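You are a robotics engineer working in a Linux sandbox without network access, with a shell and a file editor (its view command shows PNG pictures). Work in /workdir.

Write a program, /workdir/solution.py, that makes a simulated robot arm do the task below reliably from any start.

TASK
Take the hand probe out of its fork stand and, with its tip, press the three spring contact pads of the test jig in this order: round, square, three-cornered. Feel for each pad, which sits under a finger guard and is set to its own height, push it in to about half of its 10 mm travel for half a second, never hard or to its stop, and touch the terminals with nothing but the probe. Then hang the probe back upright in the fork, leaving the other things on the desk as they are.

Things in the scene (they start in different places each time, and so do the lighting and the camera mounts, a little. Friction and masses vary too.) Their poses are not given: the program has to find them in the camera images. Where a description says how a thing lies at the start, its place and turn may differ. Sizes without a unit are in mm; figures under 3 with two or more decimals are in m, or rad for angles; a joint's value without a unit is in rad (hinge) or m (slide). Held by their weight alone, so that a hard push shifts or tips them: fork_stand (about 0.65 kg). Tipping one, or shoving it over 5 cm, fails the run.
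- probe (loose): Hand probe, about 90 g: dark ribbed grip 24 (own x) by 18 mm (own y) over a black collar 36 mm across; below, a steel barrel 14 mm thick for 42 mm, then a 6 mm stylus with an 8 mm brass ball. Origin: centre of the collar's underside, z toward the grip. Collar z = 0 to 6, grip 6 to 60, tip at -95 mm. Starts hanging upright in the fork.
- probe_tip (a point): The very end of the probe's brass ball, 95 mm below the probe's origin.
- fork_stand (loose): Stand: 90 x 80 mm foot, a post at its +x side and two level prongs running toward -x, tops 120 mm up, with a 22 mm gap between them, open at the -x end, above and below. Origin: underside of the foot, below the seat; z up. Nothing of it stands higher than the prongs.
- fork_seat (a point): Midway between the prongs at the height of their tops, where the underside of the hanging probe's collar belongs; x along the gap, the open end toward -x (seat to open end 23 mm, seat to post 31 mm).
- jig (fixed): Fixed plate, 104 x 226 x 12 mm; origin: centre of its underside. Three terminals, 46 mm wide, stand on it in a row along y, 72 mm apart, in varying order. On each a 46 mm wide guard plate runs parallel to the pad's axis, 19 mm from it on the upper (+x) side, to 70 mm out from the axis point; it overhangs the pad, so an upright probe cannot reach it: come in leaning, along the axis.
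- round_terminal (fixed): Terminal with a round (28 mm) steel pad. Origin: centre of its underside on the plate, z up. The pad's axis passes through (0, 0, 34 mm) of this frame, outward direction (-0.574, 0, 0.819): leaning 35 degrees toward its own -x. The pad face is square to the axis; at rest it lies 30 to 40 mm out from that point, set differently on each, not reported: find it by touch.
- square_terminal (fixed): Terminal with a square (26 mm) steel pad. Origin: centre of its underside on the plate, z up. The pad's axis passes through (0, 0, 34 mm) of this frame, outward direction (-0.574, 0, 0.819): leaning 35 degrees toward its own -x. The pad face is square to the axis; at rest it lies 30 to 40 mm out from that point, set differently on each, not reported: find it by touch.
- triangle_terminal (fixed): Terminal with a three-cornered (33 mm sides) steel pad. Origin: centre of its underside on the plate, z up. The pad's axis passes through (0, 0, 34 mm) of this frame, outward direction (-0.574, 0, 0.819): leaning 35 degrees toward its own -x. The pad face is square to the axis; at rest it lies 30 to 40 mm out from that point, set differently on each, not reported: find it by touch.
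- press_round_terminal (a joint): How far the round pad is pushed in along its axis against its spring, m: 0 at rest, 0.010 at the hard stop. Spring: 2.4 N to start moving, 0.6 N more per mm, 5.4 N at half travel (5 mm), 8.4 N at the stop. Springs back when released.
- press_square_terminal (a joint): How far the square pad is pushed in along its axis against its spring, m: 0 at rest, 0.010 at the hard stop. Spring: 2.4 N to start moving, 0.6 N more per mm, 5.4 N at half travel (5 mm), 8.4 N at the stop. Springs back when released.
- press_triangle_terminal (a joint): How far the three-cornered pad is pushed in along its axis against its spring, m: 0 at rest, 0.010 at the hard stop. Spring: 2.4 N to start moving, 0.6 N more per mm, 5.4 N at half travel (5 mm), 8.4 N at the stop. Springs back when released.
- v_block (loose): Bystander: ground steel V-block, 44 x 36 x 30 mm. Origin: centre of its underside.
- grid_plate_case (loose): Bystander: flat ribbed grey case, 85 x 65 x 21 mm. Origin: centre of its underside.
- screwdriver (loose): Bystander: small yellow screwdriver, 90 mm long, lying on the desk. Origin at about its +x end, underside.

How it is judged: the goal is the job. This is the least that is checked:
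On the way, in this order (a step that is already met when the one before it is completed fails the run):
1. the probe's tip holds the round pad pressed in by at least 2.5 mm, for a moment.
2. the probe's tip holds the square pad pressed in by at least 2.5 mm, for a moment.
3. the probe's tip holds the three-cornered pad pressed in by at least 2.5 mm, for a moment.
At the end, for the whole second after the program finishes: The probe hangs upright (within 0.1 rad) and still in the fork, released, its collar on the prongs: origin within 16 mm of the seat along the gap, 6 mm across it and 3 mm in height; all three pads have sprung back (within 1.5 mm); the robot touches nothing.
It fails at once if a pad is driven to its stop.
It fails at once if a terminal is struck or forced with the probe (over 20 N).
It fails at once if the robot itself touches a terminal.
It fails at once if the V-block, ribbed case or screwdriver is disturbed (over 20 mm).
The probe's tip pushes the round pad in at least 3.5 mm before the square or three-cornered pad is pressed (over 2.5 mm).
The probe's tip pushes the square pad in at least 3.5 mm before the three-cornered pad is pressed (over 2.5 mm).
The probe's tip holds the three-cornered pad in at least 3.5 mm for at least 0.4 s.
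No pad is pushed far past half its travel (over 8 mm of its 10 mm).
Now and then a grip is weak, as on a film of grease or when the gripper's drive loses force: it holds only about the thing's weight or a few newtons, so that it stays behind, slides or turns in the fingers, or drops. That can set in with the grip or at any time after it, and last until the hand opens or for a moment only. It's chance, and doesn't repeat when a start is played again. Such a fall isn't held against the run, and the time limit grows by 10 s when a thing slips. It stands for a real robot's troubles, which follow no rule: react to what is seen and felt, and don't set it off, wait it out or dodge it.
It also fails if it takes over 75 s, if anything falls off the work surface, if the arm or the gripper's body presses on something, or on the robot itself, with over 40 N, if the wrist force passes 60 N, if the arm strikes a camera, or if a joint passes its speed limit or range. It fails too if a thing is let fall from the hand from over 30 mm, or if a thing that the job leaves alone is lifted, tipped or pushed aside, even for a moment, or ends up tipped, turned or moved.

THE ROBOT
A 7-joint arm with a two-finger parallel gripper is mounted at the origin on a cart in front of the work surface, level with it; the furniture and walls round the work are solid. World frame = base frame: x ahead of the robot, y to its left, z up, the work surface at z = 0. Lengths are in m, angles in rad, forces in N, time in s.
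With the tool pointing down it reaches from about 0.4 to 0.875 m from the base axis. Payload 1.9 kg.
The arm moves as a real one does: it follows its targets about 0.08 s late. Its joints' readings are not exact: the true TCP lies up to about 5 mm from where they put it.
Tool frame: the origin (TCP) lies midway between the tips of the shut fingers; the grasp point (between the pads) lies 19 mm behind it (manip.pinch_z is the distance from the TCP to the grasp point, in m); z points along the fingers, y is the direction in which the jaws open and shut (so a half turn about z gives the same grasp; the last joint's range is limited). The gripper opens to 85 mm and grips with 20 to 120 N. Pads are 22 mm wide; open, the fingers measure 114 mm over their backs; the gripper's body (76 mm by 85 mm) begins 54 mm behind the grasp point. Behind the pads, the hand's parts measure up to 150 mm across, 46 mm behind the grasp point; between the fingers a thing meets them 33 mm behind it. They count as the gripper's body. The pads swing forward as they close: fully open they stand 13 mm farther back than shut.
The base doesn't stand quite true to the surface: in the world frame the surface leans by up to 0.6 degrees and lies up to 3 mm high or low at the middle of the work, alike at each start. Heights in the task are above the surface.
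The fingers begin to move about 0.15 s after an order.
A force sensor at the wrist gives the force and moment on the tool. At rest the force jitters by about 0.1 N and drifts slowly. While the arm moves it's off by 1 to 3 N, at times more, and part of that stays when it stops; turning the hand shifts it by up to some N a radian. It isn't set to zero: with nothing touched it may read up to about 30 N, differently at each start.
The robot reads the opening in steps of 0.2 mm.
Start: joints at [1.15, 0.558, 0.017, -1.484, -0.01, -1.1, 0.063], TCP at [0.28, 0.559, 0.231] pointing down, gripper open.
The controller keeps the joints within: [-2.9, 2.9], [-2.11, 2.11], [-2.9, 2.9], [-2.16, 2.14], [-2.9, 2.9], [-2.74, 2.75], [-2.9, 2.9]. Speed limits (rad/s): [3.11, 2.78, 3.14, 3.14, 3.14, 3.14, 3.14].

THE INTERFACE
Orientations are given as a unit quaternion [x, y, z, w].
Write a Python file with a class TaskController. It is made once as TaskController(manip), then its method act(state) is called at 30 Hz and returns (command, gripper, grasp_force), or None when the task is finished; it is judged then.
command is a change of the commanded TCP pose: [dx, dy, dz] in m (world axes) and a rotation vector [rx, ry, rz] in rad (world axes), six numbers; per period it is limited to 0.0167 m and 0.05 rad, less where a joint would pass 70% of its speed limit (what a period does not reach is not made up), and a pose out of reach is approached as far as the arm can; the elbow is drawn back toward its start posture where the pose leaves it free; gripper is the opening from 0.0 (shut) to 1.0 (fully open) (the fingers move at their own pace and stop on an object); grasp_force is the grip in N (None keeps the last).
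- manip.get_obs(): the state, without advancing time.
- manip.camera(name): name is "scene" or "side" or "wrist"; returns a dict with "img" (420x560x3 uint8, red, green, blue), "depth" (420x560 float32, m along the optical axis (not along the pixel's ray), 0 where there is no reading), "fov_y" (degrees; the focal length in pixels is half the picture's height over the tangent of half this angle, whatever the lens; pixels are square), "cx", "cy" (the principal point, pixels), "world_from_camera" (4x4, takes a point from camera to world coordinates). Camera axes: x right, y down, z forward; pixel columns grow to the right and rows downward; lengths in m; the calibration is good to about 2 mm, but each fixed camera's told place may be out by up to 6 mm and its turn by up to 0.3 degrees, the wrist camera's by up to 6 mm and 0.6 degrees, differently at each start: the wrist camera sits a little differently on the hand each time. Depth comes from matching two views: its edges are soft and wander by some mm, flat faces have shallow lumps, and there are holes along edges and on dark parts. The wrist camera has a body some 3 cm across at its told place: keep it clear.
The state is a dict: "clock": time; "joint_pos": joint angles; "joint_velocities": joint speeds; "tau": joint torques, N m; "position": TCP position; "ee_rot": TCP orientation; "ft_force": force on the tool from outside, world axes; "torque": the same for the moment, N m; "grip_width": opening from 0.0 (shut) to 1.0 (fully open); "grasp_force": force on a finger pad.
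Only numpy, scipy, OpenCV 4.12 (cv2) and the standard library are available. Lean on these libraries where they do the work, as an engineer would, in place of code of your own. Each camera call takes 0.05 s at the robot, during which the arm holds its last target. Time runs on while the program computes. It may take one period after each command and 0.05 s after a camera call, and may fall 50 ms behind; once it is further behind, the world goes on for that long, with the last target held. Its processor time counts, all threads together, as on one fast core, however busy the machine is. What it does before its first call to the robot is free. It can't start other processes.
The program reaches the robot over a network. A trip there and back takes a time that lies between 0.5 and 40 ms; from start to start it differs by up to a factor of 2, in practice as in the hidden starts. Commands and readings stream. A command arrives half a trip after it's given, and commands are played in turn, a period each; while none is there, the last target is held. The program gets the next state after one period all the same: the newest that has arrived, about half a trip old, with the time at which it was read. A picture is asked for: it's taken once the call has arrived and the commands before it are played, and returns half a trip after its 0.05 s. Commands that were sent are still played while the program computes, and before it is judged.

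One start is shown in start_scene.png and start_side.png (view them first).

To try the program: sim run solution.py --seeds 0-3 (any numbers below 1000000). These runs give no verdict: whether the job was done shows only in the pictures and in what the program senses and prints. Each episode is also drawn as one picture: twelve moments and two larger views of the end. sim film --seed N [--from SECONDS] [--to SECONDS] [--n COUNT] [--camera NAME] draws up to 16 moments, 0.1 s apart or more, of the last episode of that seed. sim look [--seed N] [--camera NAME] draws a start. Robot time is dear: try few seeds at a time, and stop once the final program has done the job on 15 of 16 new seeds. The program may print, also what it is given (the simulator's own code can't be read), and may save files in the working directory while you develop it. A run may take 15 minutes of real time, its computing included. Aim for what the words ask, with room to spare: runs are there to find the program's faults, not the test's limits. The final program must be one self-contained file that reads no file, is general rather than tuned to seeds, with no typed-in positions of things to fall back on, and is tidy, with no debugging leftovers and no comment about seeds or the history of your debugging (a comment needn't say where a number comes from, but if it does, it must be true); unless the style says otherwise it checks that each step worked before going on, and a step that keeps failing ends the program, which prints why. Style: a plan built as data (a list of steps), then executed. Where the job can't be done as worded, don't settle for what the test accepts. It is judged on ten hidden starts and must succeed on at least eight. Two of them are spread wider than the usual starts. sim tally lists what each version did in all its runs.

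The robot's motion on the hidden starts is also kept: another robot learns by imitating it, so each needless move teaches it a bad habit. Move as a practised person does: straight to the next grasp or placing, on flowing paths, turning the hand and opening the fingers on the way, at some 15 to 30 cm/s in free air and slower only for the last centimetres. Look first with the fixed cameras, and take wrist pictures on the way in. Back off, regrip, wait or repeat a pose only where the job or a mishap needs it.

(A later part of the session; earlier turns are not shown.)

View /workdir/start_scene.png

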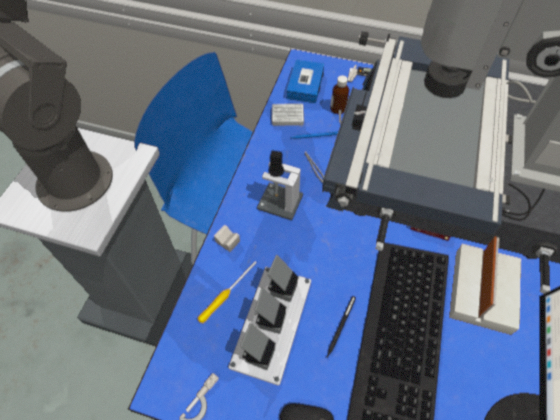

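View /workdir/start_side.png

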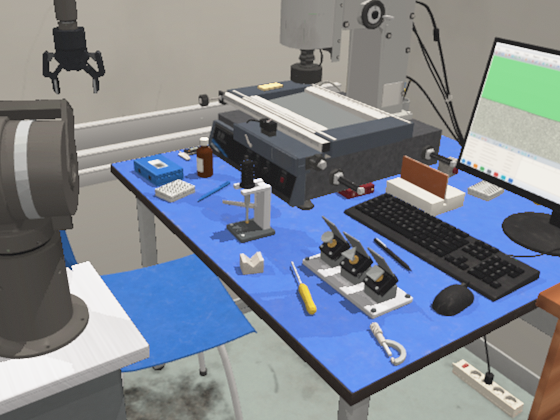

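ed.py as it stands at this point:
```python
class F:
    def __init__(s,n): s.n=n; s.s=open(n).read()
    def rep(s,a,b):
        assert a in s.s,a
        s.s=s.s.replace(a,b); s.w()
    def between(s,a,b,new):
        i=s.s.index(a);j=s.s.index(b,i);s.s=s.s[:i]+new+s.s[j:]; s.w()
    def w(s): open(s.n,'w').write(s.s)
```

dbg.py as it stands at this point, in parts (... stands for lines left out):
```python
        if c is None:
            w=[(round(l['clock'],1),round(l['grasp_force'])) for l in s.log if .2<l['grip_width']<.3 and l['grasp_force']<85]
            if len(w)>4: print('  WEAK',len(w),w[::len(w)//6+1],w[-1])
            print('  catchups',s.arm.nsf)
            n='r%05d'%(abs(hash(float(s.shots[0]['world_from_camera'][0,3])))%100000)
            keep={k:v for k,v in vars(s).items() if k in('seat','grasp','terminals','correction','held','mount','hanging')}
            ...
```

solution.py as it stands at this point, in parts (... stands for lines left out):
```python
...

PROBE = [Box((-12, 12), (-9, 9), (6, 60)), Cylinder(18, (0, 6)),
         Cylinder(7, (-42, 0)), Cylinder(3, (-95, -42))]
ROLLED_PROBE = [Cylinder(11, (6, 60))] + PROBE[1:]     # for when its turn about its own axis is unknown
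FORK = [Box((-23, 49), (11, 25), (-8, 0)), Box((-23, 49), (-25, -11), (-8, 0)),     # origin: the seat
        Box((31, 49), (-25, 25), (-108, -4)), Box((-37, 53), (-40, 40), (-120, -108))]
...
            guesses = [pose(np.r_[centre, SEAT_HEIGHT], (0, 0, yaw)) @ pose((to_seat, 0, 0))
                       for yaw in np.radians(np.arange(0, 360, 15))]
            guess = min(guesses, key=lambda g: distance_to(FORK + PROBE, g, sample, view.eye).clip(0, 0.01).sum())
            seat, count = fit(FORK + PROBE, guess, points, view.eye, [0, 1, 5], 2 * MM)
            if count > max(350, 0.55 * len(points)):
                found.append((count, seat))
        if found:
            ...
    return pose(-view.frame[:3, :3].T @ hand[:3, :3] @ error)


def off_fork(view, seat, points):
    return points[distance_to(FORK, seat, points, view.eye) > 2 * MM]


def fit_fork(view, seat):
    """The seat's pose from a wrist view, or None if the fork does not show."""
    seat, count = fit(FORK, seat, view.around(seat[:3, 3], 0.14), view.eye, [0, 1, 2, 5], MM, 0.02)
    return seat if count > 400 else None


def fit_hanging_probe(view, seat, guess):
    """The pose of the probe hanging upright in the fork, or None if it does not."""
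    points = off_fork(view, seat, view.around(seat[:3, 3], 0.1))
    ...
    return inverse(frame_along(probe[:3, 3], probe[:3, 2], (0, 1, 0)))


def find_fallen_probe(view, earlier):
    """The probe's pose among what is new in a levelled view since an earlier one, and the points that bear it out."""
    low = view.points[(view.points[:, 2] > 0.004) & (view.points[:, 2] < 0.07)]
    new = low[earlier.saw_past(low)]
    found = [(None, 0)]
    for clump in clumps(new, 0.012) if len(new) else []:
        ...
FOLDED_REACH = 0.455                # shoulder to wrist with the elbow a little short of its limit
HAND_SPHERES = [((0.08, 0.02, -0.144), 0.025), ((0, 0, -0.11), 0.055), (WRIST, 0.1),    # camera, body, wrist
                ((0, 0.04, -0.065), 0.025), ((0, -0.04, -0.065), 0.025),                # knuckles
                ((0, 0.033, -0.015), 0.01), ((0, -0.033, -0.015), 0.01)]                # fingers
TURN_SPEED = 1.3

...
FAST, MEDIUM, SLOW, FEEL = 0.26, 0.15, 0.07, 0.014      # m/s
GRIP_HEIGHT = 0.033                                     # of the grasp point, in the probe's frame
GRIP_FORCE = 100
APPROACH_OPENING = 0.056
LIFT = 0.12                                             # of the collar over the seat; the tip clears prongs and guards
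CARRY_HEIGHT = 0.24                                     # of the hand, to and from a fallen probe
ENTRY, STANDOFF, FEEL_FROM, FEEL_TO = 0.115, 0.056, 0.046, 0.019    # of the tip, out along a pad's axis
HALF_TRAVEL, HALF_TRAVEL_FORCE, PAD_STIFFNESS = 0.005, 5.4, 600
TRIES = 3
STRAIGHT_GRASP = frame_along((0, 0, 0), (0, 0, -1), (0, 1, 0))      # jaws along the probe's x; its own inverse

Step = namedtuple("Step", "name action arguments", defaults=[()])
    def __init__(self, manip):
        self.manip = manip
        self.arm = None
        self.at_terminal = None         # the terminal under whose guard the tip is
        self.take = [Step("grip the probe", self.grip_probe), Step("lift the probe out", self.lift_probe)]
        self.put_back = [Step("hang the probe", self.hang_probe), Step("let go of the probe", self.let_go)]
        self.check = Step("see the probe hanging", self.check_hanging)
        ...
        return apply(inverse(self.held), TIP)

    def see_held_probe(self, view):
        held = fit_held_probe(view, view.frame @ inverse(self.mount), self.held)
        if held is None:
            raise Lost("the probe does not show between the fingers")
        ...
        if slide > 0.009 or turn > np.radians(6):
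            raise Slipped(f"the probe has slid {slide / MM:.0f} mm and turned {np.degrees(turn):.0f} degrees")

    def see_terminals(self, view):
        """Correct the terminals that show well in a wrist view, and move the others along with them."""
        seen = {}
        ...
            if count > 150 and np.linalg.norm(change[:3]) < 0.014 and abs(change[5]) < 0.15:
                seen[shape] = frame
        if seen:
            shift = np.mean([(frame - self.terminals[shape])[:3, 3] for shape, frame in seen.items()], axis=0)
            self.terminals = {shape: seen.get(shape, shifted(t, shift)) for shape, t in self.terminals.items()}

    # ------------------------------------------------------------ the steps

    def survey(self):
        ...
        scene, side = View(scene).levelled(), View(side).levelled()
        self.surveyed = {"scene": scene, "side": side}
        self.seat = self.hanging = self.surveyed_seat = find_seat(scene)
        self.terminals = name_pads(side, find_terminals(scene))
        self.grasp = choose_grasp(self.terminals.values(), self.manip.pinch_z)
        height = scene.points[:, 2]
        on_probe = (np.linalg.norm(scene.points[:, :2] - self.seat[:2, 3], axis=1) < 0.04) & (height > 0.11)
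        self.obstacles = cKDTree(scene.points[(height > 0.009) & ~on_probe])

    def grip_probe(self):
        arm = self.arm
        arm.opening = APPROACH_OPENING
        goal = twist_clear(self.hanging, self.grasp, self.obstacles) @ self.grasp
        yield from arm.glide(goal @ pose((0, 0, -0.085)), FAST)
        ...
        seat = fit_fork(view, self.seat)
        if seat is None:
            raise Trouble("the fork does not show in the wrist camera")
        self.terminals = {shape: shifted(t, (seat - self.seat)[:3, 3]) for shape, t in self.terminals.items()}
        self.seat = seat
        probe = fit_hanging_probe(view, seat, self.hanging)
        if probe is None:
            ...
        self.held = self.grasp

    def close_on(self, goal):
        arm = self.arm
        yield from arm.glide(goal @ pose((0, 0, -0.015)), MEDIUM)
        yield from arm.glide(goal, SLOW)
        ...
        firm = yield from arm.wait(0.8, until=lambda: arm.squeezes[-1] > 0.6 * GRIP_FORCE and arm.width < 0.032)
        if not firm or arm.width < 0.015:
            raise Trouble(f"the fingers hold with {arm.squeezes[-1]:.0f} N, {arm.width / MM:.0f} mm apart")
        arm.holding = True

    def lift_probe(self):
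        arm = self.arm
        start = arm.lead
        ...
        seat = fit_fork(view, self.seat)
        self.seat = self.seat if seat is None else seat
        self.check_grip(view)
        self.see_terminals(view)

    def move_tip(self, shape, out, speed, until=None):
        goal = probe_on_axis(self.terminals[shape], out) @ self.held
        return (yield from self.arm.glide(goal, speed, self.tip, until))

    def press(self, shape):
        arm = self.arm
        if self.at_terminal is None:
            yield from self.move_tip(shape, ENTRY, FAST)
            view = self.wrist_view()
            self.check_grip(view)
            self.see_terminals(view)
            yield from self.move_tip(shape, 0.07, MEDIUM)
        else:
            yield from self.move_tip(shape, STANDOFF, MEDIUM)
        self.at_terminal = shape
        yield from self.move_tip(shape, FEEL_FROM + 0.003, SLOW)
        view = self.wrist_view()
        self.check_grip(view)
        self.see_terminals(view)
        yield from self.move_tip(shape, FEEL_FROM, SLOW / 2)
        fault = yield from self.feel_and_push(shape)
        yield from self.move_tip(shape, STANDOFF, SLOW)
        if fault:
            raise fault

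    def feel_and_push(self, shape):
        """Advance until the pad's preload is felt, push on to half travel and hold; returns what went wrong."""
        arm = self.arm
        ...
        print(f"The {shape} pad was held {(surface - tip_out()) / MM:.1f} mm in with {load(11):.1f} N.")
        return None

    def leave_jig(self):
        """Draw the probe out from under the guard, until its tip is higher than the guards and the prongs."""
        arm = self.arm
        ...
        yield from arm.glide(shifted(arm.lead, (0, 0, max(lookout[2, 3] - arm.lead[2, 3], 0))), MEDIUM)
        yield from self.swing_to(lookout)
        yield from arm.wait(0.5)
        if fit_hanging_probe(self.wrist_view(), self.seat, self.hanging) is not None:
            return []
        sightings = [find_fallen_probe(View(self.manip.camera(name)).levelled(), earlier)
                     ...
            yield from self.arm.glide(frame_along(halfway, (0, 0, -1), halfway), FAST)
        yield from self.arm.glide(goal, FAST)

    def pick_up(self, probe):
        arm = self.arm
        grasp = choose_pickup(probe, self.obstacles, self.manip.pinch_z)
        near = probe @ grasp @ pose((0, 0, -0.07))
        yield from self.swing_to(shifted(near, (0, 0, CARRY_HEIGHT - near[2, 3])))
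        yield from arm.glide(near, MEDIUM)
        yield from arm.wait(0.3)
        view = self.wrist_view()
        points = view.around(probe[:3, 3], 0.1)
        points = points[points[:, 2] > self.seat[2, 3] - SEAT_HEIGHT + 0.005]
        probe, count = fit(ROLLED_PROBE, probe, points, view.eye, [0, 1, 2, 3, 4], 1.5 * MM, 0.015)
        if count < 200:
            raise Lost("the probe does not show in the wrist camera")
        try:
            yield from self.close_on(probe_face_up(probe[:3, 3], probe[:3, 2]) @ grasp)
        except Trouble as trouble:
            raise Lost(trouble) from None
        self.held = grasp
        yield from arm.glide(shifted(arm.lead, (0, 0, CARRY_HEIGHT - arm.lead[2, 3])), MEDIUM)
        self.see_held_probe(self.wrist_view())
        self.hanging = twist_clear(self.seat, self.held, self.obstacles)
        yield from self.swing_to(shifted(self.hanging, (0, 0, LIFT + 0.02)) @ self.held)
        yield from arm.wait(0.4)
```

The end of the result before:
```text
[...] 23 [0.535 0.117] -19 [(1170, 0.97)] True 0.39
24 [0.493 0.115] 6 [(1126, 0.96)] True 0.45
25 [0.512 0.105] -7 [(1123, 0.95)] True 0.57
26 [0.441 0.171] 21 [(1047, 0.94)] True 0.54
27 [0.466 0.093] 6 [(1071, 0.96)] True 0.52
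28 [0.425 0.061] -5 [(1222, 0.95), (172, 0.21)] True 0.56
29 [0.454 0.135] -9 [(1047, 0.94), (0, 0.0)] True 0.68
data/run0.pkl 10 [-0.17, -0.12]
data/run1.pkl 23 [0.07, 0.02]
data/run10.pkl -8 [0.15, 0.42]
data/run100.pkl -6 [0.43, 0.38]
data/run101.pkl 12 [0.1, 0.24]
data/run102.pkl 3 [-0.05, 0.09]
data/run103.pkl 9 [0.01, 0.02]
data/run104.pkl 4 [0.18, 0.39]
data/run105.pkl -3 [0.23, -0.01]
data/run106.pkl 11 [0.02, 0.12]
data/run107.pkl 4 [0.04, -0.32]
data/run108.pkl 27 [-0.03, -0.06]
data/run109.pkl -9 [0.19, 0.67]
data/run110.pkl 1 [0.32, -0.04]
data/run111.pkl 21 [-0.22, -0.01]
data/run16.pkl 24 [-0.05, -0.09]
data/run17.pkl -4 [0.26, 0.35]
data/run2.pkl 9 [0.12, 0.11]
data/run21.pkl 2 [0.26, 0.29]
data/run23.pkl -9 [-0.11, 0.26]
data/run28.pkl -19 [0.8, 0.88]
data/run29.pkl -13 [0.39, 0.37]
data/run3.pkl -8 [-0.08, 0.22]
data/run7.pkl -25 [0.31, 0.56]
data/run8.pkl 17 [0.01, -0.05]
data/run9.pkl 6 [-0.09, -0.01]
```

```bash
cd /workdir; python3 - <<'E'
from ed import F
f=F('p1.py')
f.rep('''            seat, count = fit(FORK + PROBE, guess, points, view.eye, [0, 1, 5], 2 * MM)
''','''            guess = fit(FORK + PROBE, guess, points, view.eye, [0, 1, 5], 4 * MM, 0.02)[0]
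            seat, count = fit(FORK + PROBE, guess, points, view.eye, [0, 1, 5], 2 * MM)
''')
f.rep("ROLLED_PROBE = ","TURNED_PROBE = [Box((-9, 9), (-12, 12), (6, 60))] + PROBE[1:]      # the jaws on the grip's broad sides\nROLLED_PROBE = ")
f.rep("     # for when its turn about its own axis is unknown","                 # its turn about its own axis unknown")
f=F('p2.py')
f.rep("low[earlier.saw_past(low)]","low[earlier.depth_past(low) > 0.006]")
f.between("def fit_hanging_probe","def find_fallen",'''def fit_hanging_probe(view, model, seat, guess):
    """The pose of the probe hanging upright in the fork, or None if it does not."""
    points = view.around(seat[:3, 3], 0.1)
    points = points[distance_to(FORK, seat, points, view.eye) > 2 * MM]
    guess = pose(seat[:3, 3], (0, 0, heading(guess)))
    probe, count = fit(model, guess, points, view.eye, [0, 1, 5], MM, 0.018)
    free = fit(model, probe, points, view.eye, [0, 1, 2, 3, 4], MM, 0.008)[0]
    along, across, up = np.abs(apply(inverse(seat), free[:3, 3]))
    hangs = count > 250 and along < 0.016 and across < 0.006 and up < 0.003 and free[2, 2] > np.cos(0.08)
    return probe if hangs else None


def fit_held_probe(view, model, hand, held):
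    """The hand's pose in the frame of the probe it holds, or None if no probe shows between the jaws."""
    points = apply(inverse(hand), view.around(hand[:3, 3], 0.16))
    points = points[(np.abs(points[:, 1]) < np.where(points[:, 2] > 0.004, 0.02, 0.009)) & (points[:, 2] > -0.06)]
    eye = apply(inverse(hand), view.eye)

    def refine(guess):
        probe = fit(model, guess, points, eye, [0, 1, 2, 3, 4, 5], MM, 0.008)[0]
        return probe, [(distance_to([part], probe, points, eye) < 2 * MM).sum() for part in model]

    probe, counts = refine(inverse(held))
    _, on_collar, on_barrel, on_stylus = counts
    if min(on_collar, on_barrel) < 120 or on_stylus < 20:
        sample = thin(points, 250)
        guesses = [inverse(shifted(slanted_grasp(slant, 0.019), (0, 0, slide)))
                   for slant in np.radians(np.arange(-20, 101, 5)) for slide in np.arange(-0.01, 0.04, 0.008)]
        guesses.sort(key=lambda g: distance_to(model, g, sample, eye).clip(0, 0.008).sum())
        probe, counts = max([(probe, counts), *map(refine, guesses[:2])], key=lambda result: sum(result[1]))
    if sum(counts) < 400:
        return None
    return inverse(frame_along(probe[:3, 3], probe[:3, 2], (0, 1, 0)))


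''')
f.between("def off_fork","def fit_fork","")
f.rep("fit_held_probe(view, view.frame","fit_held_probe(view, self.probe_model, view.frame")
f.rep("fit_hanging_probe(view, seat,","fit_hanging_probe(view, self.probe_model, seat,")
f.rep("fit_hanging_probe(self.wrist_view(), self.seat,","fit_hanging_probe(self.wrist_view(), self.probe_model, self.seat,")
f.rep("        arm.holding = True\n","        arm.holding = True\n        self.probe_model = PROBE if arm.width > 0.02 else TURNED_PROBE\n")
f.between("        self.at_terminal = None         #","        self.take = [",'''        self.correction = self.mount = None     # the wrist camera: its mounting error and its pose on the hand
        self.surveyed = self.obstacles = None   # the fixed cameras' first views; what stands on the desk
        self.seat = self.surveyed_seat = None
        self.hanging = None                     # the probe's pose in the fork, turned as the hand takes it
        self.terminals = self.scores = None     # the terminals' poses; how well each pad matches each shape
        self.grasp = self.held = None           # the hand's pose in the probe's frame: as planned, as last seen
        self.probe_model = PROBE
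        self.at_terminal = None                 # the terminal under whose guard the tip is
''')
f.between("        seen = {}\n","    # ------------------------------------------------------------ the steps",'''        seen = {}
        for number, guess in enumerate(self.terminals):
            frame, count = fit_terminal(view, guess, [0, 1, 2, 5], MM)
            change = change_between(guess, frame)
            if count > 150 and np.linalg.norm(change[:3]) < 0.014 and abs(change[5]) < 0.15:
                seen[number] = frame
        if seen:
            shift = np.mean([(frame - self.terminals[number])[:3, 3] for number, frame in seen.items()], axis=0)
            self.terminals = [seen.get(number, shifted(t, shift)) for number, t in enumerate(self.terminals)]

    def see_shapes(self, view):
        """Add a wrist view's evidence if the pads face it and the side camera has left doubt."""
        eye = apply(inverse(self.terminals[1] @ PAD_AXIS), view.eye)
        if assign_shapes(self.scores)[1] < 0.2 and eye[2] > 0.6 * np.linalg.norm(eye):
            self.scores = self.scores + shape_scores(view, self.terminals, MM)

''')
f.between("        self.terminals = name_pads","        height = scene",'''        self.terminals = find_terminals(scene)
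        self.scores = shape_scores(side, self.terminals, 2 * MM)
        self.grasp = choose_grasp(self.terminals, self.manip.pinch_z)
''')
f.rep("{shape: shifted(t, (seat - self.seat)[:3, 3]) for shape, t in self.terminals.items()}","[shifted(terminal, (seat - self.seat)[:3, 3]) for terminal in self.terminals]")
f.rep('''        self.see_terminals(view)

    def move_tip''','''        self.see_terminals(view)
        self.see_shapes(view)

    def move_tip''')
i=f.s.index("    def move_tip");j=f.s.index("    def leave_jig")
b=f.s[i:j].replace("move_tip(shape","move_tip(number").replace("move_tip(self, shape","move_tip(self, number").replace("self.terminals[shape]","self.terminals[number]").replace("self.at_terminal = shape","self.at_terminal = number").replace("feel_and_push(shape)","feel_and_push(number, shape)").replace("feel_and_push(self, shape)","feel_and_push(self, number, shape)")
b=b.replace('''        arm = self.arm
        if self.at_terminal is None:''','''        numbers, lead = assign_shapes(self.scores)
        if lead < 0.02:
            raise Trouble("the pads' shapes cannot be told apart")
        number = numbers[shape]
        if self.at_terminal is None:''').replace("lead < 0.02","margin < 0.02").replace("numbers, lead","numbers, margin")
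f.s=f.s[:i]+b+f.s[j:];f.w()
f.rep('''        arm = self.arm
        arm.halt()
        arm.holding''','''        arm = self.arm
        arm.holding''')
f.between("    def pick_up","        self.held = grasp",'''    def pick_up(self, probe):
        arm = self.arm
        grasp = choose_pickup(probe, self.obstacles, self.manip.pinch_z)
        near = probe @ grasp @ pose((0, 0, -0.07))
        arm.opening = PICKUP_OPENING
        yield from self.swing_to(shifted(near, (0, 0, CARRY_HEIGHT - near[2, 3])))
        yield from arm.glide(near, MEDIUM)
        yield from arm.wait(0.3)
        view = self.wrist_view()
        points = view.around(probe[:3, 3], 0.1)
        desk = self.seat[2, 3] - SEAT_HEIGHT
        points = points[(points[:, 2] > desk + 0.005) & (points[:, 2] < probe[2, 3] + 0.03)]
        probe, count = fit(ROLLED_PROBE, probe, points, view.eye, [0, 1, 2, 3, 4], 1.5 * MM, 0.015)
        if count < 200:
            raise Lost("the probe does not show in the wrist camera")
        probe = probe_face_up(probe[:3, 3], probe[:3, 2])
        beside = points[distance_to(ROLLED_PROBE, probe, points, view.eye) > 0.006]
        if clearance(probe @ grasp, cKDTree(beside)) < -0.002:
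            raise Trouble("something lies in the fingers' way")
        try:
            yield from self.close_on(probe @ grasp)
        except Trouble as trouble:
            raise Lost(trouble) from None
''')
f.rep("APPROACH_OPENING = 0.056","APPROACH_OPENING, PICKUP_OPENING = 0.056, 0.042")
f.rep("((0, 0.033, -0.015), 0.01), ((0, -0.033, -0.015), 0.01)]                # fingers","((0, 0.026, -0.01), 0.01), ((0, -0.026, -0.01), 0.01)]                  # fingertips")
f.rep("# jaws along the probe's x; its own inverse","# down the probe's axis, jaws along its x")
f=F('dbg.py')
f.between("    def see_terminals","    def lift_probe","")
f.s+='''_ff=fit_fork
def fit_fork(v,s):
    r=_ff(v,s)
    if r is not None: print('     fork',(r[:3,3]*1e3).round(1),np.degrees(heading(r)).round(1))
    return r
'''
f.s=f.s.replace("print('  catchups',s.arm.nsf)","print('  catchups',s.arm.nsf,'margin',round(assign_shapes(s.scores)[1],2))");f.w()
E
cat p1.py p2.py > solution.py; awk 'length>120{print FILENAME": "FNR}' solution.py; cat solution.py
```

```text
"""Press the three pads of the test jig with the hand probe, then hang it back."""
import itertools
from collections import Counter, deque, namedtuple

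import cv2
import numpy as np
from scipy import ndimage
from scipy.optimize import least_squares
from scipy.spatial import cKDTree
from scipy.spatial.transform import Rotation

MM = 1e-3


class Trouble(Exception):
    """A step did not have the effect it should have."""


class Slipped(Trouble):
    """The probe is still in the hand, but not firmly."""


class Lost(Trouble):
    """The probe is not where it should be: neither in the hand nor, once let go, in the fork."""


# ---------------------------------------------------------------- poses (4 x 4)

def pose(position=(0, 0, 0), rotvec=(0, 0, 0)):
    matrix = np.eye(4)
    matrix[:3, :3] = cv2.Rodrigues(np.array(rotvec, float))[0]
    matrix[:3, 3] = position
    return matrix


def inverse(frame):
    return np.linalg.inv(frame)


def apply(frame, points):
    return np.asarray(points) @ frame[:3, :3].T + frame[:3, 3]


def turn_between(start, end):
    return Rotation.from_matrix(end[:3, :3] @ start[:3, :3].T).as_rotvec()


def change_between(start, end):
    """Shift and rotation vector, in world axes, that lead from one pose to the other."""
    return np.r_[end[:3, 3] - start[:3, 3], turn_between(start, end)]


def changed(frame, change):
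    result = pose(rotvec=change[3:]) @ frame
    result[:3, 3] = frame[:3, 3] + change[:3]
    return result


def heading(frame):
    return np.arctan2(frame[1, 0], frame[0, 0])


def frame_along(origin, z, x):
    """The frame with this z axis whose x axis lies as near to x as it can."""
    frame = pose(origin)
    frame[:3, :3] = Rotation.align_vectors([z, x], [(0, 0, 1), (1, 0, 0)], [np.inf, 1])[0].as_matrix()
    return frame


def shifted(frame, shift):
    return pose(shift) @ frame


# ---------------------------------------------------------------- shapes of the things

class Box:
    """A box given by its x, y and z ranges in mm."""

    def __init__(self, x, y, z, frame=np.eye(4)):
        ranges = np.array([x, y, z]) * MM
        self.half = (ranges[:, 1] - ranges[:, 0]) / 2
        self.to_local = inverse(frame @ pose(ranges.mean(axis=1)))

    def distance(self, points, eye):
        """Distance to the nearest face that is turned toward the eye."""
        points, eye = apply(self.to_local, points), apply(self.to_local, eye)
        beyond = np.maximum(np.abs(points) - self.half, 0) ** 2
        squares = beyond.sum(axis=1, keepdims=True) - beyond + (points - np.sign(eye) * self.half) ** 2
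        return np.sqrt(squares[:, np.abs(eye) > self.half].min(axis=1, initial=1.0).clip(0))


class Cylinder:
    """A cylinder about the z axis, given by its radius and z range in mm."""

    def __init__(self, radius, z):
        self.radius, self.middle, self.half = radius * MM, np.mean(z) * MM, np.ptp(z) * MM / 2

    def distance(self, points, eye):
        radial = np.hypot(points[:, 0], points[:, 1]) - self.radius
        axial = points[:, 2] - self.middle
        side = np.hypot(radial, np.maximum(np.abs(axial) - self.half, 0))
        cap = np.hypot(np.maximum(radial, 0), axial - np.sign(eye[2] - self.middle) * self.half)
        return np.minimum(side, cap)


SEAT_HEIGHT = 0.120
PLATE_HEIGHT = 0.012
TERMINAL_PITCH = 0.072
TIP = np.array([0, 0, -0.095])
# In a terminal's frame: z runs out along the pad's axis, x toward the guard.
PAD_AXIS = pose((0, 0, 0.034), (0, -np.radians(35), 0))

PROBE = [Box((-12, 12), (-9, 9), (6, 60)), Cylinder(18, (0, 6)),
         Cylinder(7, (-42, 0)), Cylinder(3, (-95, -42))]
TURNED_PROBE = [Box((-9, 9), (-12, 12), (6, 60))] + PROBE[1:]      # the jaws on the grip's broad sides
ROLLED_PROBE = [Cylinder(11, (6, 60))] + PROBE[1:]                 # its turn about its own axis unknown
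FORK = [Box((-23, 49), (11, 25), (-8, 0)), Box((-23, 49), (-25, -11), (-8, 0)),     # origin: the seat
        Box((31, 49), (-25, 25), (-108, -4)), Box((-37, 53), (-40, 40), (-120, -108))]
TERMINAL = [Box((19, 22.5), (-23, 23), (12, 70), PAD_AXIS), Box((-24, 24), (-23, 23), (-12, 12), PAD_AXIS),
            Box((-22, 22), (-21, 21), (0, 30)), Box((-100, 100), (-100, 100), (-12, 0))]   # guard, head, foot, plate


def distance_to(model, frame, points, eye):
    to_model = inverse(frame)
    points, eye = apply(to_model, points), apply(to_model, eye)
    return np.min([part.distance(points, eye) for part in model], axis=0)


def thin(points, count):
    return points[np.linspace(0, len(points) - 1, min(count, len(points))).astype(int)]


def fit(model, guess, points, eye, free, noise, gate=0.012):
    """Refine a pose against depth points; returns it and the number of points that lie on the model.

    free picks among the shifts (0-2) and turns (3-5) along the model's own axes.
    """
    points = points[distance_to(model, guess, points, eye) < gate]
    if len(points) < 30:
        return guess, 0
    sample = thin(points, 600)

    def moved(values):
        change = np.zeros(6)
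        change[free] = values
        return guess @ pose(change[:3] * MM, change[3:] * 0.02)

    def residuals(values):
        return np.r_[distance_to(model, moved(values), sample, eye) / noise, values * 0.05]

    frame = moved(least_squares(residuals, np.zeros(len(free)), loss="cauchy", ftol=1e-3, max_nfev=20).x)
    return frame, int((distance_to(model, frame, points, eye) < 2 * noise).sum())


# ---------------------------------------------------------------- cameras

class View:
    """One picture with its depth as world points, those on depth edges left out."""

    def __init__(self, shot, correction=np.eye(4), stride=1):
        self.image = shot["img"]
        self.frame = shot["world_from_camera"] @ correction
        depth = shot["depth"]
        self.focal = depth.shape[0] / 2 / np.tan(np.radians(shot["fov_y"]) / 2)
        self.centre = np.array([shot["cx"], shot["cy"]])
        kernel = np.ones((3, 3), np.uint8)
        self.near, far = cv2.erode(depth, kernel), cv2.dilate(depth, kernel)
        rows, cols = np.nonzero(((self.near > 0) & (far - self.near < 0.025 * depth))[::stride, ::stride])
        rows, cols = rows * stride, cols * stride
        rays = np.c_[(np.c_[cols, rows] - self.centre) / self.focal, np.ones(len(rows))]
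        self.points = apply(self.frame, rays * depth[rows, cols, None])

    @property
    def eye(self):
        return self.frame[:3, 3]

    def project(self, points):
        local = apply(inverse(self.frame), points)
        return local[..., :2] / local[..., 2:] * self.focal + self.centre

    def depth_past(self, points):
        """How far behind each point this view saw a surface: negative if it is hidden, zero if unknown."""
        pixels = self.project(points)
        depths = ndimage.map_coordinates(self.near, pixels.T[::-1], order=0)
        return np.where(depths > 0, depths - apply(inverse(self.frame), points)[:, 2], 0)

    def around(self, centre, radius):
        return self.points[np.linalg.norm(self.points - centre, axis=1) < radius]

    def levelled(self):
        """Keep what lies within the arm's reach and move it so that the desk is at z = 0."""
        x, y, z = self.points.T
        points = self.points[(x > 0.25) & (np.hypot(x, y) < 0.9) & (z > -0.03) & (z < 0.6)]
        sample = thin(points, 8000)
        design = np.c_[sample[:, :2], np.ones(len(sample))]
        plane = np.zeros(3)
        for band in (0.02, 0.008, 0.005, 0.004):
            on_desk = np.abs(sample[:, 2] - design @ plane) < band
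            plane = np.linalg.lstsq(design[on_desk], sample[on_desk, 2], rcond=None)[0]
        level = pose((0, 0, -plane[2]), (-plane[1], plane[0], 0))
        self.points, self.frame = apply(level, points), level @ self.frame
        return self


def clumps(points, cell=0.005):
    """Split points into groups that are apart when seen from above."""
    index = ((points[:, :2] - points[:, :2].min(axis=0)) / cell).astype(int)
    grid = np.zeros(index.max(axis=0) + 1, bool)
    grid[tuple(index.T)] = True
    labels = ndimage.label(grid, np.ones((3, 3)))[0][tuple(index.T)]
    return [points[labels == label] for label in np.flatnonzero(np.bincount(labels) >= 20)]


def footprint(points):
    """Centre and longer side of the smallest rectangle round the points, seen from above."""
    centre, sides, _ = cv2.minAreaRect(points[:, :2].astype(np.float32))
    return np.array(centre), max(sides)


def find_seat(view):
    """The fork's seat, with the probe hanging in it, in a levelled view."""
    def spots(low, high, longest):
        footprints = map(footprint, clumps(view.points[(view.points[:, 2] > low) & (view.points[:, 2] < high)]))
        return [centre for centre, length in footprints if length < longest]

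    grips = [(centre, 0) for centre in spots(0.14, 0.2, 0.045)]
    prongs = [(centre, -0.013) for centre in spots(0.11, 0.13, 0.1)]
    for candidates in (grips, prongs):
        found = []
        for centre, to_seat in candidates:
            points = view.around(np.r_[centre, 0.09], 0.11)
            points = points[(points[:, 2] > 0.007) & (np.linalg.norm(points[:, :2] - centre, axis=1) < 0.06)]
            sample = thin(points, 400)
            guesses = [pose(np.r_[centre, SEAT_HEIGHT], (0, 0, yaw)) @ pose((to_seat, 0, 0))
                       for yaw in np.radians(np.arange(0, 360, 15))]
            guess = min(guesses, key=lambda g: distance_to(FORK + PROBE, g, sample, view.eye).clip(0, 0.01).sum())
            guess = fit(FORK + PROBE, guess, points, view.eye, [0, 1, 5], 4 * MM, 0.02)[0]
            seat, count = fit(FORK + PROBE, guess, points, view.eye, [0, 1, 5], 2 * MM)
            if count > max(350, 0.55 * len(points)):
                found.append((count, seat))
        if found:
            return max(found, key=lambda result: result[0])[1]
    raise Trouble("the fork stand is not to be seen")


def fit_terminal(view, guess, free, noise):
    """Refine a terminal's pose; returns it and the number of points seen on its guard."""
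    points = view.around(apply(guess, (0, 0, 0.05)), 0.08)
    local = apply(inverse(guess), points)
    points = points[(local[:, 2] > -0.006) & (np.abs(local[:, 1]) < 0.036)]
    frame = fit(TERMINAL, guess, points, view.eye, free, noise)[0]
    return frame, int((distance_to(TERMINAL[:1], frame, points, view.eye) < 2 * noise).sum())


def find_terminals(view):
    """The three terminals, from the row of their sloping guards, in a levelled view."""
    guards = [clump for clump in clumps(view.points[(view.points[:, 2] > 0.085) & (view.points[:, 2] < 0.25)])
              if 0.03 < footprint(clump)[1] < 0.07 and np.percentile(clump[:, 2], 95) < 0.128]
    centres = [footprint(guard)[0] for guard in guards]

    def misfit(row):
        a, b, c = (centres[i] for i in row)
        return np.linalg.norm(a + c - 2 * b) + abs(np.linalg.norm(c - a) - 2 * TERMINAL_PITCH)

    row = min(itertools.permutations(range(len(guards)), 3), key=misfit, default=None)
    if row is None or misfit(row) > 0.04:
        raise Trouble("the jig's three terminals are not to be seen")
    along = centres[row[2]] - centres[row[0]]
    across = np.array([along[1], -along[0]]) / np.linalg.norm(along)
    if sum(np.cov(guards[i][:, :2] @ across, guards[i][:, 2])[0, 1] for i in row) > 0:
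        across = -across
    yaw = np.arctan2(across[1], across[0])
    guesses = [pose(np.r_[centres[i] + 0.01 * across, PLATE_HEIGHT], (0, 0, yaw)) for i in row]
    return [fit_terminal(view, guess, [0, 1, 5], 2 * MM)[0] for guess in guesses]


def outline(corners, count=48):
    """Points along a counter-clockwise polygon (mm), evenly spread over its sides."""
    corners = np.array(corners) * MM
    steps = (np.arange(count) + 0.5) * len(corners) / count
    start = corners[steps.astype(int)]
    side = np.roll(corners, -1, axis=0)[steps.astype(int)] - start
    normals = np.c_[side[:, 1], -side[:, 0]] / np.linalg.norm(side, axis=1, keepdims=True)
    return start + side * (steps % 1)[:, None], normals


def regular(sides, radius, first):
    angles = np.radians(first + np.arange(sides) * 360 / sides)
    return radius * np.c_[np.cos(angles), np.sin(angles)]


PAD_OUTLINES = {"round": outline(regular(48, 14, 0)),
                "square": outline(regular(4, 26 / np.sqrt(2), 45)),
                "three-cornered": outline(regular(3, 33 / np.sqrt(3), 0))}


def outline_score(view, image, terminal, shape):
    """How well a Lab picture shows a pad's outline: edges along it and plain steel within it."""
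    points, normals = PAD_OUTLINES[shape]
    tangents = np.c_[-normals[:, 1], normals[:, 0]]
    shifts = np.array(list(itertools.product(np.arange(-2.5, 2.6, 0.5), repeat=2)))

    def score(height):
        def rim(offsets):
            return apply(terminal @ PAD_AXIS, np.c_[points + offsets * MM, np.full(len(points), height)])

        def colours(offsets):
            pixels = view.project(rim(offsets)) + shifts[:, None]
            return cv2.remap(image, pixels.astype(np.float32), None, cv2.INTER_LINEAR)

        face, inner = colours(-4 * normals), colours(-1.5 * normals)
        across = ((inner - colours(1.5 * normals)) ** 2).sum(axis=2)
        along = ((colours(1.5 * tangents) - colours(-1.5 * tangents)) ** 2).sum(axis=2)
        tint = np.linalg.norm((inner - np.median(face, axis=1, keepdims=True))[..., 1:], axis=2)
        dark = (np.percentile(face[..., 0], 20, axis=1, keepdims=True) - inner[..., 0]).clip(0)
        edge = across / (across + 4 * along + 100)
        visible = view.depth_past(rim(-1.5 * normals)) > -0.025
        return (visible * (edge - 0.5 * np.tanh(tint / 15) - 0.5 * np.tanh(dark / 40))).mean(axis=1).max()

    return max(score(height) for height in np.linspace(0.030, 0.040, 5))


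def shape_scores(view, terminals, noise):
    """For each terminal (rows), how well its pad matches each shape (columns)."""
    offsets = [fit_terminal(view, t, [0, 1], noise)[0][:3, 3] - t[:3, 3] for t in terminals]
    image = cv2.cvtColor(view.image, cv2.COLOR_RGB2LAB).astype(np.float32)
    return np.array([[outline_score(view, image, shifted(t, np.median(offsets, axis=0)), shape)
                      for shape in PAD_OUTLINES] for t in terminals])


def assign_shapes(scores):
    """The terminal's number for each shape, and by how much this beats the next best assignment."""
    totals = {order: scores[order, range(3)].sum() for order in itertools.permutations(range(3))}
    second, best = sorted(totals, key=totals.get)[-2:]
    return dict(zip(PAD_OUTLINES, best)), totals[best] - totals[second]


def wrist_camera_correction(shot, hand):
    """The wrist camera's mounting error, from where it sees the pads of the fully open fingers."""
    view = View(shot)
    points = apply(inverse(hand), view.around(hand[:3, 3], 0.08))
    points = points[(points[:, 2] > -0.042) & (points[:, 2] < 0) & (np.abs(points[:, 0]) < 0.025)]
    if len(points) < 200:
        raise Trouble("the wrist camera does not see the fingers")
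< truncated lines 345-594 >
...       return next(self.run, None)

    # ------------------------------------------------------------ running the plan

    def execute(self, plan):
        """Run the steps in turn. A step may return further steps, which then come next."""
        failures = Counter()
        while plan:
            step = plan[0]
            try:
                further = yield from step.action(*step.arguments)
                plan = (further or []) + plan[1:]
            except Trouble as trouble:
                failures[step.name] += 1
                print(f"Could not {step.name}: {trouble}.")
                if failures[step.name] == TRIES:
                    print(f"Giving up after {TRIES} tries.")
                    return
                plan = self.mended(plan, trouble)
        print("Pressed the three pads and hung the probe back.")

    def mended(self, plan, trouble):
        """The rest of the plan, led by the steps that get the probe back into the fork for a new grip."""
        if not isinstance(trouble, (Slipped, Lost)):
            return plan
        presses = [step for step in plan if step.action == self.press]
        rest = (self.take + presses + self.put_back if presses else []) + [self.check]
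        return (self.put_back if isinstance(trouble, Slipped) else [Step("find the probe", self.find_probe)]) + rest

    # ------------------------------------------------------------ looking

    def wrist_view(self):
        return View(self.manip.camera("wrist"), self.correction, stride=2)

    @property
    def tip(self):
        return apply(inverse(self.held), TIP)

    def see_held_probe(self, view):
        held = fit_held_probe(view, self.probe_model, view.frame @ inverse(self.mount), self.held)
        if held is None:
            raise Lost("the probe does not show between the fingers")
        self.held = held

    def check_grip(self, view):
        """Measure how the probe sits in the hand; a little play is allowed for, more calls for a new grip."""
        self.see_held_probe(view)
        change = self.grasp @ inverse(self.held)
        slide = np.linalg.norm(apply(change, (0, 0, GRIP_HEIGHT)) - (0, 0, GRIP_HEIGHT))
        turn = np.arccos(min(change[2, 2], 1))
        if max(self.arm.squeezes) < GRIP_FORCE / 2:
            raise Slipped(f"the fingers hold with only {max(self.arm.squeezes):.0f} N")
        if slide > 0.009 or turn > np.radians(6):
            raise Slipped(f"the probe has slid {slide / MM:.0f} mm and turned {np.degrees(turn):.0f} degrees")

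    def see_terminals(self, view):
        """Correct the terminals that show well in a wrist view, and move the others along with them."""
        seen = {}
        for number, guess in enumerate(self.terminals):
            frame, count = fit_terminal(view, guess, [0, 1, 2, 5], MM)
            change = change_between(guess, frame)
            if count > 150 and np.linalg.norm(change[:3]) < 0.014 and abs(change[5]) < 0.15:
                seen[number] = frame
        if seen:
            shift = np.mean([(frame - self.terminals[number])[:3, 3] for number, frame in seen.items()], axis=0)
            self.terminals = [seen.get(number, shifted(t, shift)) for number, t in enumerate(self.terminals)]

    def see_shapes(self, view):
        """Add a wrist view's evidence if the pads face it and the side camera has left doubt."""
        eye = apply(inverse(self.terminals[1] @ PAD_AXIS), view.eye)
        if assign_shapes(self.scores)[1] < 0.2 and eye[2] > 0.6 * np.linalg.norm(eye):
            self.scores = self.scores + shape_scores(view, self.terminals, MM)

    # ------------------------------------------------------------ the steps

    def survey(self):
        yield from self.arm.tick()
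        scene, side, wrist = (self.manip.camera(name) for name in ("scene", "side", "wrist"))
        self.correction = wrist_camera_correction(wrist, self.arm.hand)
        self.mount = inverse(self.arm.hand) @ wrist["world_from_camera"] @ self.correction
        scene, side = View(scene).levelled(), View(side).levelled()
        self.surveyed = {"scene": scene, "side": side}
        self.seat = self.hanging = self.surveyed_seat = find_seat(scene)
        self.terminals = find_terminals(scene)
        self.scores = shape_scores(side, self.terminals, 2 * MM)
        self.grasp = choose_grasp(self.terminals, self.manip.pinch_z)
        height = scene.points[:, 2]
        on_probe = (np.linalg.norm(scene.points[:, :2] - self.seat[:2, 3], axis=1) < 0.04) & (height > 0.11)
        self.obstacles = cKDTree(scene.points[(height > 0.009) & ~on_probe])

    def grip_probe(self):
        arm = self.arm
        arm.opening = APPROACH_OPENING
        goal = twist_clear(self.hanging, self.grasp, self.obstacles) @ self.grasp
        yield from arm.glide(goal @ pose((0, 0, -0.085)), FAST)
        yield from arm.glide(goal @ pose((0, 0, -0.05)), MEDIUM)
        view = self.wrist_view()
        seat = fit_fork(view, self.seat)
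        if seat is None:
            raise Trouble("the fork does not show in the wrist camera")
        self.terminals = [shifted(terminal, (seat - self.seat)[:3, 3]) for terminal in self.terminals]
        self.seat = seat
        probe = fit_hanging_probe(view, self.probe_model, seat, self.hanging)
        if probe is None:
            raise Lost("the probe does not hang in the fork")
        self.hanging = twist_clear(probe, self.grasp, self.obstacles)
        yield from self.close_on(self.hanging @ self.grasp)
        self.held = self.grasp

    def close_on(self, goal):
        arm = self.arm
        yield from arm.glide(goal @ pose((0, 0, -0.015)), MEDIUM)
        yield from arm.glide(goal, SLOW)
        yield from arm.wait(0.2)
        arm.opening, arm.grip_force = 0, GRIP_FORCE
        firm = yield from arm.wait(0.8, until=lambda: arm.squeezes[-1] > 0.6 * GRIP_FORCE and arm.width < 0.032)
        if not firm or arm.width < 0.015:
            raise Trouble(f"the fingers hold with {arm.squeezes[-1]:.0f} N, {arm.width / MM:.0f} mm apart")
        arm.holding = True
        self.probe_model = PROBE if arm.width > 0.02 else TURNED_PROBE

    def lift_probe(self):
        arm = self.arm
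        start = arm.lead
        yield from arm.glide(shifted(start, (0, 0, 0.012)), SLOW)
        yield from arm.glide(shifted(start, (0, 0, LIFT)), 0.2)
        view = self.wrist_view()
        seat = fit_fork(view, self.seat)
        self.seat = self.seat if seat is None else seat
        self.check_grip(view)
        self.see_terminals(view)
        self.see_shapes(view)

    def move_tip(self, number, out, speed, until=None):
        goal = probe_on_axis(self.terminals[number], out) @ self.held
        return (yield from self.arm.glide(goal, speed, self.tip, until))

    def press(self, shape):
        numbers, margin = assign_shapes(self.scores)
        if margin < 0.02:
            raise Trouble("the pads' shapes cannot be told apart")
        number = numbers[shape]
        if self.at_terminal is None:
            yield from self.move_tip(number, ENTRY, FAST)
            view = self.wrist_view()
            self.check_grip(view)
            self.see_terminals(view)
            yield from self.move_tip(number, 0.07, MEDIUM)
        else:
            yield from self.move_tip(number, STANDOFF, MEDIUM)
        self.at_terminal = number
        yield from self.move_tip(number, FEEL_FROM + 0.003, SLOW)
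        view = self.wrist_view()
        self.check_grip(view)
        self.see_terminals(view)
        yield from self.move_tip(number, FEEL_FROM, SLOW / 2)
        fault = yield from self.feel_and_push(number, shape)
        yield from self.move_tip(number, STANDOFF, SLOW)
        if fault:
            raise fault

    def feel_and_push(self, number, shape):
        """Advance until the pad's preload is felt, push on to half travel and hold; returns what went wrong."""
        arm = self.arm
        axis = self.terminals[number] @ PAD_AXIS

        def tip_out():
            return apply(inverse(axis) @ arm.hand, self.tip)[2]

        def load(samples=2):
            return (arm.force(samples) - unloaded) @ axis[:3, 2]

        def touched():
            jump = (arm.force(2) - arm.earlier_force()) @ axis[:3, 2]
            return load() > 4 or (jump > 1.7 and tip_out() < FEEL_FROM - 0.001)

        unloaded = arm.earlier_force()
        if not (yield from self.move_tip(number, FEEL_TO, FEEL, touched)):
            return Trouble("no pad was felt")
        if (arm.earlier_force() - unloaded) @ axis[:3, 2] < 2:
            unloaded = arm.earlier_force()
        surface = tip_out() + max(load() - 3, 0) / PAD_STIFFNESS
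        yield from self.move_tip(number, surface - HALF_TRAVEL, FEEL)
        yield from arm.wait(0.45)
        if abs(load(3) - HALF_TRAVEL_FORCE) > 0.7:
            depth = surface - tip_out() + (HALF_TRAVEL_FORCE - load(3)) / PAD_STIFFNESS
            yield from self.move_tip(number, surface - np.clip(depth, 0.003, 0.007), FEEL)
            yield from arm.wait(0.35)
        yield from arm.wait(0.37)
        if load(11) < HALF_TRAVEL_FORCE - 0.9:
            return Slipped(f"the probe pushes with only {load(11):.1f} N")
        print(f"The {shape} pad was held {(surface - tip_out()) / MM:.1f} mm in with {load(11):.1f} N.")
        return None

    def leave_jig(self):
        """Draw the probe out from under the guard, until its tip is higher than the guards and the prongs."""
        arm = self.arm
        if self.at_terminal is not None:
            axis = self.terminals[self.at_terminal] @ PAD_AXIS
            out = apply(inverse(axis) @ arm.lead @ inverse(self.grasp), TIP)[2]
            yield from arm.glide(shifted(arm.lead, (ENTRY - out) * axis[:3, 2]), 0.2)
            self.at_terminal = None
        short = self.seat[2, 3] + LIFT + TIP[2] - apply(arm.lead, self.tip)[2]
        if short > 0.01:
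            yield from arm.glide(shifted(arm.lead, (0, 0, short)), MEDIUM)

    def hang_probe(self):
        arm = self.arm
        self.hanging = pose(self.seat[:3, 3], (0, 0, heading(self.hanging)))

        def lower_to(height, speed, until=None):
            return (yield from arm.glide(shifted(self.hanging, (0, 0, height)) @ self.held, speed, self.tip, until))

        def height():
            return (arm.hand @ inverse(self.held) - self.seat)[2, 3]

        def seated():
            return height() < 0.002 or (arm.force(1) - arm.earlier_force())[2] > 4

        yield from self.leave_jig()
        for _ in range(TRIES):
            yield from lower_to(LIFT, FAST)
            yield from lower_to(LIFT - 0.012, SLOW)
            before = self.tip
            self.see_held_probe(self.wrist_view())
            if np.linalg.norm(self.tip - before) < 0.004:
                break
        yield from lower_to(0.018, MEDIUM)
        yield from lower_to(0.004, SLOW)
        if not (yield from lower_to(0.0005, FEEL, seated)):
            yield from arm.wait(0.6, seated)
        arm.halt()
        if abs(height()) > 0.004:
            raise Trouble(f"the collar stands {height() / MM:.0f} mm over the prongs")

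    def let_go(self):
        arm = self.arm
        arm.holding, arm.opening = False, APPROACH_OPENING
        if not (yield from arm.wait(1.0, until=lambda: arm.width > 0.03)):
            raise Trouble("the fingers do not open")
        yield from arm.glide(arm.lead @ pose((0, 0, -0.07)), MEDIUM)

    def check_hanging(self):
        yield from self.arm.wait(0.35)
        view = self.wrist_view()
        seat = fit_fork(view, self.seat)
        if seat is None or fit_hanging_probe(view, self.probe_model, seat, self.hanging) is None:
            raise Lost("the probe does not hang upright in the fork")

    # ------------------------------------------------------------ after a drop

    def find_probe(self):
        """Go and look in the fork; if the probe is not there, return the steps that fetch it from where it fell."""
        arm = self.arm
        arm.holding, arm.opening, self.at_terminal = False, APPROACH_OPENING, None
        lookout = self.hanging @ self.grasp @ pose((0, 0, -0.1))
        yield from arm.glide(shifted(arm.lead, (0, 0, max(lookout[2, 3] - arm.lead[2, 3], 0))), MEDIUM)
        yield from self.swing_to(lookout)
        yield from arm.wait(0.5)
        if fit_hanging_probe(self.wrist_view(), self.probe_model, self.seat, self.hanging) is not None:
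            return []
        sightings = [find_fallen_probe(View(self.manip.camera(name)).levelled(), earlier)
                     for name, earlier in self.surveyed.items()]
        probe, count = max(sightings, key=lambda sighting: sighting[1])
        if count < 60 or abs(probe[2, 2]) > 0.5:
            raise Trouble("it is neither in the fork nor to be seen on the desk")
        probe = probe_face_up(probe[:3, 3] + (self.seat - self.surveyed_seat)[:3, 3], probe[:3, 2])
        return [Step("pick the probe up", self.pick_up, (probe,)), *self.put_back]

    def swing_to(self, goal):
        """Move by way of a pose that faces the camera away from the base, so the last joint stays in its range."""
        start = self.arm.lead
        yaws = [np.arctan2(*(hand[:2, 1] * (1, -1))) for hand in (start, goal)]
        if abs(yaws[1] - yaws[0]) > 2.5:
            halfway = (start[:3, 3] + goal[:3, 3]) / 2
            yield from self.arm.glide(frame_along(halfway, (0, 0, -1), halfway), FAST)
        yield from self.arm.glide(goal, FAST)

    def pick_up(self, probe):
        arm = self.arm
        grasp = choose_pickup(probe, self.obstacles, self.manip.pinch_z)
        near = probe @ grasp @ pose((0, 0, -0.07))
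        arm.opening = PICKUP_OPENING
        yield from self.swing_to(shifted(near, (0, 0, CARRY_HEIGHT - near[2, 3])))
        yield from arm.glide(near, MEDIUM)
        yield from arm.wait(0.3)
        view = self.wrist_view()
        points = view.around(probe[:3, 3], 0.1)
        desk = self.seat[2, 3] - SEAT_HEIGHT
        points = points[(points[:, 2] > desk + 0.005) & (points[:, 2] < probe[2, 3] + 0.03)]
        probe, count = fit(ROLLED_PROBE, probe, points, view.eye, [0, 1, 2, 3, 4], 1.5 * MM, 0.015)
        if count < 200:
            raise Lost("the probe does not show in the wrist camera")
        probe = probe_face_up(probe[:3, 3], probe[:3, 2])
        beside = points[distance_to(ROLLED_PROBE, probe, points, view.eye) > 0.006]
        if clearance(probe @ grasp, cKDTree(beside)) < -0.002:
            raise Trouble("something lies in the fingers' way")
        try:
            yield from self.close_on(probe @ grasp)
        except Trouble as trouble:
            raise Lost(trouble) from None
        self.held = grasp
        yield from arm.glide(shifted(arm.lead, (0, 0, CARRY_HEIGHT - arm.lead[2, 3])), MEDIUM)
        self.see_held_probe(self.wrist_view())
        self.hanging = twist_clear(self.seat, self.held, self.obstacles)
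        yield from self.swing_to(shifted(self.hanging, (0, 0, LIFT + 0.02)) @ self.held)
        yield from arm.wait(0.4)
```

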